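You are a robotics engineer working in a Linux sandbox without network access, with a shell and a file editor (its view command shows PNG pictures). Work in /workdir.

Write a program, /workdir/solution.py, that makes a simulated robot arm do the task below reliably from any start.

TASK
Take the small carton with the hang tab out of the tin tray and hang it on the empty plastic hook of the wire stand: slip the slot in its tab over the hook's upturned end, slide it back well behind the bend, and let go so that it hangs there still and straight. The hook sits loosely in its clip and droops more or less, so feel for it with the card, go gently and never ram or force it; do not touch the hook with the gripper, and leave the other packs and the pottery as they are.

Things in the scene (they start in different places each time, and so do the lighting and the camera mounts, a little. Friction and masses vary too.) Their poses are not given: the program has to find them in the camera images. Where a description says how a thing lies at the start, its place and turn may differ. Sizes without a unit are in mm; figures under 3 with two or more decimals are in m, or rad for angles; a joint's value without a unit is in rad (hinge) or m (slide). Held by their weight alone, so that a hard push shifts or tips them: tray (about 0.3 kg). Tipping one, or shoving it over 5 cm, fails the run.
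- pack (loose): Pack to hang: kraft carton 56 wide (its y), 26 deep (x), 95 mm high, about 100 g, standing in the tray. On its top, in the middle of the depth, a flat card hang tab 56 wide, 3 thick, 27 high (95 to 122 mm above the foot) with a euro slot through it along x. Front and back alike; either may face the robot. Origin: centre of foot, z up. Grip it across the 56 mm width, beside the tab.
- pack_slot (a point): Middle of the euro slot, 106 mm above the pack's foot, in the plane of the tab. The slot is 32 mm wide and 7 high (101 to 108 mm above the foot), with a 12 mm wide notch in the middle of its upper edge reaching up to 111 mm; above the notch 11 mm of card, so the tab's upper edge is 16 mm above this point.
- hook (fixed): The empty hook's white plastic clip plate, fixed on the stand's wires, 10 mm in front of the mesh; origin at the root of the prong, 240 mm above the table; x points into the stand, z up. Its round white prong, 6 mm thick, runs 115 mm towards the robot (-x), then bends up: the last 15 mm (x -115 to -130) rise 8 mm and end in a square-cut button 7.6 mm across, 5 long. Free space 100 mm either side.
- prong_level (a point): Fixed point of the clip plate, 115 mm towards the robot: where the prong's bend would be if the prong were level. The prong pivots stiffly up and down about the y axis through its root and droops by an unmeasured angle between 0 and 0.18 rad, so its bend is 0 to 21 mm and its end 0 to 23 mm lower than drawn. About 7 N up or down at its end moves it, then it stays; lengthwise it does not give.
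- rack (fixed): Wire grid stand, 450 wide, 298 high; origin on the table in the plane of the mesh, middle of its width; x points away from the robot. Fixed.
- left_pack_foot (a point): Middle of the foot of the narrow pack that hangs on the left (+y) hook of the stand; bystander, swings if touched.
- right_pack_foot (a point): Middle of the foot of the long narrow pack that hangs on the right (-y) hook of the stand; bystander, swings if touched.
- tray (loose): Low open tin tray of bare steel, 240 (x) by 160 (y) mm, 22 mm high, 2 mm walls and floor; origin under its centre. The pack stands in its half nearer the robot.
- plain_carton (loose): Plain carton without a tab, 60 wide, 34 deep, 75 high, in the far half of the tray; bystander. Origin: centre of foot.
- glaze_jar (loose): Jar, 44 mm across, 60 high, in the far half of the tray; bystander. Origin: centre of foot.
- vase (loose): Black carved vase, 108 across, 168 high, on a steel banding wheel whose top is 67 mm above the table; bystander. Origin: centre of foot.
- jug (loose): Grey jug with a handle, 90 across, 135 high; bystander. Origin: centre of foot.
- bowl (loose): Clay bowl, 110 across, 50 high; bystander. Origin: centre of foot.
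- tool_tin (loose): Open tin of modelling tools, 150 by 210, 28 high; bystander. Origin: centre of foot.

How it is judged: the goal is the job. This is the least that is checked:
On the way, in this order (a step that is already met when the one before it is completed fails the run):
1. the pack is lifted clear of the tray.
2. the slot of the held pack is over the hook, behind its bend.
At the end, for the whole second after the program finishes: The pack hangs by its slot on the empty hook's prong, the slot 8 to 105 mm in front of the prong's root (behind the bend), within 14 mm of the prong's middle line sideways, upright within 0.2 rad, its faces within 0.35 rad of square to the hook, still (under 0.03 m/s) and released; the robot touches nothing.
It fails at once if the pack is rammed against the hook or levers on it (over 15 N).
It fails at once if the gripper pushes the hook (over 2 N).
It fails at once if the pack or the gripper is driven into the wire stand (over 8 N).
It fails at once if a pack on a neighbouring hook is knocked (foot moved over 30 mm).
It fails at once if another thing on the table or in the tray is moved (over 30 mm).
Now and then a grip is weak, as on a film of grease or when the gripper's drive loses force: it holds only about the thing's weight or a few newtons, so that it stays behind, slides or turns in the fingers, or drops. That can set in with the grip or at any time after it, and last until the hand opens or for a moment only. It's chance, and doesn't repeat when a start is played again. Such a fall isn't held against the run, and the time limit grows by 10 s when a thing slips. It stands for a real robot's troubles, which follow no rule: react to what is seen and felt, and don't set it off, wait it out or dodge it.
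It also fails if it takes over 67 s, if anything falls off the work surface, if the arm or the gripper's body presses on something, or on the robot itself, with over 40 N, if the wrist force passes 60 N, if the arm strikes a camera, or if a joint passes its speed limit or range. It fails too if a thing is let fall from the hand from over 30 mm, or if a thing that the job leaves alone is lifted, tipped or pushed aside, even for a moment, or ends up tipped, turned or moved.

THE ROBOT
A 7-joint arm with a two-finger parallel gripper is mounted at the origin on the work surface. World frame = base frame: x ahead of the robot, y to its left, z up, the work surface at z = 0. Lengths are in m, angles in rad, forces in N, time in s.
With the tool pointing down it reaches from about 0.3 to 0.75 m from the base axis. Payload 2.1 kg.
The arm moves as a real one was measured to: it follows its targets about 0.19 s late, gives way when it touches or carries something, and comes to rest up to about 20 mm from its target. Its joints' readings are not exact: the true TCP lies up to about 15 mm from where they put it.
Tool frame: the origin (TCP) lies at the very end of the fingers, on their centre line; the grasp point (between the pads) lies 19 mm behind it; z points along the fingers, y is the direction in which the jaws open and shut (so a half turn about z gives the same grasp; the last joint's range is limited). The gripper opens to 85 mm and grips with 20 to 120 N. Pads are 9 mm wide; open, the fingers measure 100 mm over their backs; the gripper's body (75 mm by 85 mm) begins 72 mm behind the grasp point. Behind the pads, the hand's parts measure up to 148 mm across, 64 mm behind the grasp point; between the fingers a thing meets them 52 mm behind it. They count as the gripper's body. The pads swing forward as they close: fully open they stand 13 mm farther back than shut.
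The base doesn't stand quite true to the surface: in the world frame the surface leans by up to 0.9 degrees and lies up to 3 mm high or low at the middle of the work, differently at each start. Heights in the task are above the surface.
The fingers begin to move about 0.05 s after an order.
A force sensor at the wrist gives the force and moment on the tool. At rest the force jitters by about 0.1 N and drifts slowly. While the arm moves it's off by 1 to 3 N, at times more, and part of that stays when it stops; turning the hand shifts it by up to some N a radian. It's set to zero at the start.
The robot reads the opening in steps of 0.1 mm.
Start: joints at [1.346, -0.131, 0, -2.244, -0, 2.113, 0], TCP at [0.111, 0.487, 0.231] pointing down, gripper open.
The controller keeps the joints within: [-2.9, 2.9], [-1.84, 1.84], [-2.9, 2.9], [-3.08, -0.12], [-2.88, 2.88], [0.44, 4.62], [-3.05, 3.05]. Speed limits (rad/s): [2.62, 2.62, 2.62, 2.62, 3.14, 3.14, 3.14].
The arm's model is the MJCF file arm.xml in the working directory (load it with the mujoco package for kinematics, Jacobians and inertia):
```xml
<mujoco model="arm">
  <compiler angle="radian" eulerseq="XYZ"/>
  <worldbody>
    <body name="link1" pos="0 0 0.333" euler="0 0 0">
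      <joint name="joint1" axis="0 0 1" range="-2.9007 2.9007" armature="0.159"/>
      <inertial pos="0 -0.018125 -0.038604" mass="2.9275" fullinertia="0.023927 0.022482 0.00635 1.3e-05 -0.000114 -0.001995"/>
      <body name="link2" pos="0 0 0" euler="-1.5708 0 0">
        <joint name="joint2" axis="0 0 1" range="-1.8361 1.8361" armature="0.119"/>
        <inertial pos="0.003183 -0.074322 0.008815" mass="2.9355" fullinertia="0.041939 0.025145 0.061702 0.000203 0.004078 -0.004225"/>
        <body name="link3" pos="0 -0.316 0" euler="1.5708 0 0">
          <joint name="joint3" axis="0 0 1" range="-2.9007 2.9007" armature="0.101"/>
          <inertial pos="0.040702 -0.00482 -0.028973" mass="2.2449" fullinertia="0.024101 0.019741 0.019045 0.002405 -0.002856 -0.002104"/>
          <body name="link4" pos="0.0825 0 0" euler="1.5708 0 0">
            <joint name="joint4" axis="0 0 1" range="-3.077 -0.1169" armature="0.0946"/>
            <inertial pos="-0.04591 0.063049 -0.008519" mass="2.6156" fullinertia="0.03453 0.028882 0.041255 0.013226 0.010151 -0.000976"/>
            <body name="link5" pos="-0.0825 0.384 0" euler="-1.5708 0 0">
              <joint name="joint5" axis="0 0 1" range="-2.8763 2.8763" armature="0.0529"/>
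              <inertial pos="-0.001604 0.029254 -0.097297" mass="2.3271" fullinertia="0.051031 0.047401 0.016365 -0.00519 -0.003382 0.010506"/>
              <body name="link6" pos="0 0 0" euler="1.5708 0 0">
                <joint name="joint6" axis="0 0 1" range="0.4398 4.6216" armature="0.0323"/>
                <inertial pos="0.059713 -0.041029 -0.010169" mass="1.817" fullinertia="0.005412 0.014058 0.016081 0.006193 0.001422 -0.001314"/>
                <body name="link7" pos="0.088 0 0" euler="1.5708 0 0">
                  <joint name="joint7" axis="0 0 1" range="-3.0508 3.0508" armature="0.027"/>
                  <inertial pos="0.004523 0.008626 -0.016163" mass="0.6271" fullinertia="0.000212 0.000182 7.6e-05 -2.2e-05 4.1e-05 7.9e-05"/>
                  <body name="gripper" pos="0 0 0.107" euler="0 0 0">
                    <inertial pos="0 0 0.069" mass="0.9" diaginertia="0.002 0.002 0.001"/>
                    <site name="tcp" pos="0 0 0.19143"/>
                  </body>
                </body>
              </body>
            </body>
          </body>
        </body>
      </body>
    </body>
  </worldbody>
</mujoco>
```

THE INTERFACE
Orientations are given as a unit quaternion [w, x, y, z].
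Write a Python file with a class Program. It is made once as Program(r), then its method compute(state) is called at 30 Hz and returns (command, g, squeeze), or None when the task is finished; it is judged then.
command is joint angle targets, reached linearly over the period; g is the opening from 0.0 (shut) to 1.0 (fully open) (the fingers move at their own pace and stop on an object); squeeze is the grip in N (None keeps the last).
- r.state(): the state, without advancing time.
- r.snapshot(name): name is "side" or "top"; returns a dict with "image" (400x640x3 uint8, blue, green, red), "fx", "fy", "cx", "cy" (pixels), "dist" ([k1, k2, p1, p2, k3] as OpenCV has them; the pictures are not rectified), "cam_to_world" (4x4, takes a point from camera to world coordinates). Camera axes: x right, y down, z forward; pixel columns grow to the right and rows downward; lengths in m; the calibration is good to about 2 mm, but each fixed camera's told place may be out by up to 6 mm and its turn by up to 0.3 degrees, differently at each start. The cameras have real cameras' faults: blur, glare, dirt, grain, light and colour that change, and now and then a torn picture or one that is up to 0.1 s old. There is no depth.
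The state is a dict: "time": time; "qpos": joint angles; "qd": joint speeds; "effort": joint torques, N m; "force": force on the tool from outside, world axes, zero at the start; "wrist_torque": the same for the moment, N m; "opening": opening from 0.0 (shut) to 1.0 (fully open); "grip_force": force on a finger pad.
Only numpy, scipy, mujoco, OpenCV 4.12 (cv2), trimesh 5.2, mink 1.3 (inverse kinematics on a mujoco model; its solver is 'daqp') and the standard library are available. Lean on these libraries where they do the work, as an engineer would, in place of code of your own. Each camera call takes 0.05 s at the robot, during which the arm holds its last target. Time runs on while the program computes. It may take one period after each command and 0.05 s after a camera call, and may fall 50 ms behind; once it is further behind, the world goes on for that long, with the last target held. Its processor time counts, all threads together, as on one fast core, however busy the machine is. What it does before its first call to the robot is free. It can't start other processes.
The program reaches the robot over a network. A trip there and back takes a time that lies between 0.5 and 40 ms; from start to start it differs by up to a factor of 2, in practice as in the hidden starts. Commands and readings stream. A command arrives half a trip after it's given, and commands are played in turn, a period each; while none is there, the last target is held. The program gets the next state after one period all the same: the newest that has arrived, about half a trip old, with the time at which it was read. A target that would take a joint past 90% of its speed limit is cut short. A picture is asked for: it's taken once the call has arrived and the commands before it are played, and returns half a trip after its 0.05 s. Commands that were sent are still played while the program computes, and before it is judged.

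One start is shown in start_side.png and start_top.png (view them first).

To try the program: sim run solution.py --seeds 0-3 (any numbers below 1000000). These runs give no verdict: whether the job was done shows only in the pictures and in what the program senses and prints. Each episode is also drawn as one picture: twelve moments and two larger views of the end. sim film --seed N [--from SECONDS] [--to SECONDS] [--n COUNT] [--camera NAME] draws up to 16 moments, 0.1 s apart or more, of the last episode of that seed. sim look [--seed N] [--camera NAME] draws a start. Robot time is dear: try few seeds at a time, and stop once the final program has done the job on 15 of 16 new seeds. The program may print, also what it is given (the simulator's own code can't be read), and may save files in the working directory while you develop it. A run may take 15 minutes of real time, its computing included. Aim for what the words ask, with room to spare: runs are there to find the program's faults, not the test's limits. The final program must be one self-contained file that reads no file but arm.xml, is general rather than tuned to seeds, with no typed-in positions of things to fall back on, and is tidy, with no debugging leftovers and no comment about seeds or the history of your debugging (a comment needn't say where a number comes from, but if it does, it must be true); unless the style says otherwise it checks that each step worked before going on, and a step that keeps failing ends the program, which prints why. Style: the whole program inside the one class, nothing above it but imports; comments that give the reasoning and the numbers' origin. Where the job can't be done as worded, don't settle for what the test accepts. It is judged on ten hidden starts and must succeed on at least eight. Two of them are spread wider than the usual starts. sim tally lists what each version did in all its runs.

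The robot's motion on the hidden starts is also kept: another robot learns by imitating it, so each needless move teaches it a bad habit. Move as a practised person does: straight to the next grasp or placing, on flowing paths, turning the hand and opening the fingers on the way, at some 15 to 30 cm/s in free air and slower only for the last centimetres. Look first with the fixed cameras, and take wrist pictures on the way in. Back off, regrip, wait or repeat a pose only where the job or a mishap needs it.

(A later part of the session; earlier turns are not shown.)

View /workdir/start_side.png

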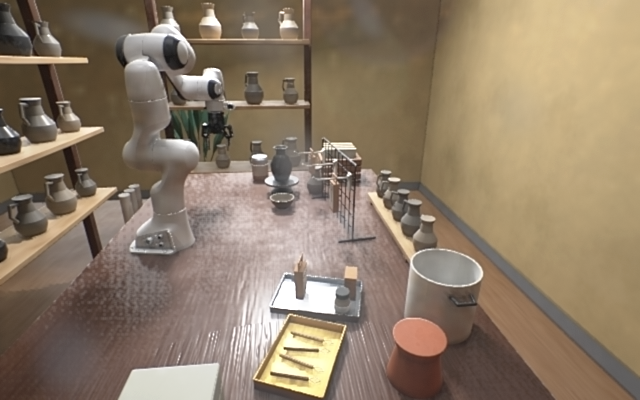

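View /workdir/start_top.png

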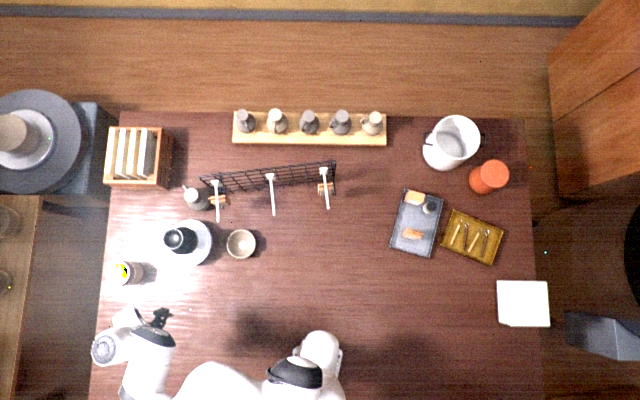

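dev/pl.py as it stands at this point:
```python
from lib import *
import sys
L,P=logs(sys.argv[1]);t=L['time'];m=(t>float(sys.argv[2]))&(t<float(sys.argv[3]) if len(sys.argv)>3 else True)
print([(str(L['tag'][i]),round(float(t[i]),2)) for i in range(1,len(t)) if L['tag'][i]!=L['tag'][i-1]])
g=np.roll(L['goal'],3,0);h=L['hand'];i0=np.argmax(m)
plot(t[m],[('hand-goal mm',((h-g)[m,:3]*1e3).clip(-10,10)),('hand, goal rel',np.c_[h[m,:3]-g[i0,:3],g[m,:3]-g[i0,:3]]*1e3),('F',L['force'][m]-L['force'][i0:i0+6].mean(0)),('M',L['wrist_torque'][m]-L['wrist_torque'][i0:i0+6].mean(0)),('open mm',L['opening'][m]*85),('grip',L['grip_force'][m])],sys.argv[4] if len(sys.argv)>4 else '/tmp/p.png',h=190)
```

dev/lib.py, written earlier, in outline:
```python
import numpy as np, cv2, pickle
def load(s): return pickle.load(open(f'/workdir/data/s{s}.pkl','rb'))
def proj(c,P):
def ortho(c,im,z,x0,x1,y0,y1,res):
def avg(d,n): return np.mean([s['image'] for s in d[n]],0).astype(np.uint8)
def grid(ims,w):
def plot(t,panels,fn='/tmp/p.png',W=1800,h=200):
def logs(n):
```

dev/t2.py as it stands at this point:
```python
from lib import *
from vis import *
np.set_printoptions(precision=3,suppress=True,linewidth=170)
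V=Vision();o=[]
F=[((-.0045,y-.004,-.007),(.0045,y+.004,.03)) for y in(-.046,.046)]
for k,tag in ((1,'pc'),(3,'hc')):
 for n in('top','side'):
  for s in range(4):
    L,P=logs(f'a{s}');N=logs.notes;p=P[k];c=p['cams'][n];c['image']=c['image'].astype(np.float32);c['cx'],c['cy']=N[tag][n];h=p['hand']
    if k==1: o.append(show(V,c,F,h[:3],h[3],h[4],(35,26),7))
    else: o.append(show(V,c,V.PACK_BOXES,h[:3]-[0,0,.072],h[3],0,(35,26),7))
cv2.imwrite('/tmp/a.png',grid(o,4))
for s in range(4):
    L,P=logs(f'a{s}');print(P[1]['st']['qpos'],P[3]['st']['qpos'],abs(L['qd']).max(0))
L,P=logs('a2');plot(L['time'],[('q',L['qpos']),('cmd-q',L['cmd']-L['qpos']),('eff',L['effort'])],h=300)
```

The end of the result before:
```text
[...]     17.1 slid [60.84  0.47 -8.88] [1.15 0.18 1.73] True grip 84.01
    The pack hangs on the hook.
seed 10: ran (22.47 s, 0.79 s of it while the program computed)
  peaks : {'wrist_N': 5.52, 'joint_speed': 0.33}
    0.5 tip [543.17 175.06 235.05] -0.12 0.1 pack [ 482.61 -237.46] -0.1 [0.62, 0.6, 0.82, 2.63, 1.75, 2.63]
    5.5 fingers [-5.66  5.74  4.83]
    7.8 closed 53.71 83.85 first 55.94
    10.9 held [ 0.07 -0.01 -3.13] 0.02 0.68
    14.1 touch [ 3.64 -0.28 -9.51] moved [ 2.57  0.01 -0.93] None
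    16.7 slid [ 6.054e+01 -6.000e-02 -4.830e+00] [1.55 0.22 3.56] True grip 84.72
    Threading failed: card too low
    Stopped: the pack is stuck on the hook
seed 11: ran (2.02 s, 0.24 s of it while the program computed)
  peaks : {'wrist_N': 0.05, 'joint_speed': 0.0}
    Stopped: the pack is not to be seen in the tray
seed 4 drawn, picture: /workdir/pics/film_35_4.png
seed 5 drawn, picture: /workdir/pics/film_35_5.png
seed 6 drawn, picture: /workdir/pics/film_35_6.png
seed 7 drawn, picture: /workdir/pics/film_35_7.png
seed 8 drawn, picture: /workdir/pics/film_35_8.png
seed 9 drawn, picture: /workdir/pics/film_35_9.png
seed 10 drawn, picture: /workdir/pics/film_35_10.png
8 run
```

```bash
cd /workdir/dev; python pl.py c10 13; cat > off.py <<'E'
from lib import *
import os,sys
exec(open('/workdir/solution.py').read())
np.set_printoptions(precision=3,suppress=True,linewidth=170)
cv2.setNumThreads(1)
class Off(Program):
    def __init__(s,name):
        s.q_=[]
        if name[0]=='s':
            d=load(name[1:]);s.scene={}
            for n in('top','side'):
                st=np.array([f['image'] for f in d[n]]);s.scene[n]=dict(d[n][0],image=(st.sum(0,dtype=np.float32)-st.min(0)-st.max(0))/2)
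        else:
            s.L,s.P,s.N=pickle.load(open(f'/workdir/data/{name}.pkl','rb'));s.scene=s.prep(s.P[0]['cams'])
        s.prep(s.scene)
    def prep(s,cams):
        for c in cams.values(): c['image']=c['image'].astype(np.float32);c['tones']=s.tones(c['image'])
        return cams
    def use(s,k): s.k=k;s.offset=s.P[k]['offset']
    def look(s,n,names): 
        for k in range(s.k,len(s.P)):
            if names[0] in s.P[k]['cams']: return s.prep(s.P[k]['cams'])
    def hand(s): return s.P[s.k]['hand']
    def search(s,*a):
        o=super().search(*a);s.q_.append(round(float(o[1]),2));return o
def over(V,cam,foot,yaw,pitch,sz=(22,36),k=6,dots=True):
    pts=V.project(cam,V.place(V.outline(cam,foot,yaw,pitch).reshape(-1,3),foot,yaw,pitch)[0]);u,v=((pts.max(0)+pts.min(0))/2).astype(int)
    x=cv2.getRectSubPix(cam['image'],(2*sz[0],2*sz[1]),(u-.5,v-.5)).astype(float);x=(x-x.min())/(x.max()-x.min())*255
    x=cv2.resize(x.astype(np.uint8),None,fx=k,fy=k,interpolation=cv2.INTER_CUBIC)
    for w in pts if dots else []: cv2.circle(x,tuple(((w-[u-sz[0],v-sz[1]]+.5)*k).astype(int)),1,(0,255,0),-1)
    return x
E
python - <<'E'
from off import *
o=[]
for n in('s11','c11'):
    V=Off(n);print(V.find_tray())
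    try:V.find_pack();print(V.foot)
    except Exception as e:print(e)
    print(V.q_);c=V.scene['top']
    o+=[ortho(c,(255*(c['image']/255)**5).astype(np.uint8),.095,.3,.75,-.55,-.1,.001)[:450,:450],ortho(c,(c['tones'][...,[1,1,1]]*250+60).clip(0,255).astype(np.uint8),.095,.3,.75,-.55,-.1,.001)[:450,:450]]
cv2.imwrite('/tmp/a.png',grid(o,4))
E
```

View /tmp/a.png

View /tmp/p.png

```text
[('press', 13.37), ('slide', 14.07)]
(array([ 0.555, -0.305,  0.002]), np.float64(-0.14000000000000046))
[ 0.491 -0.27   0.002]
[0.6, 0.6, 0.43]
(array([ 0.555, -0.305,  0.002]), np.float64(-0.2100000000000004))
the pack is not to be seen in the tray
[0.28, 0.28]
```

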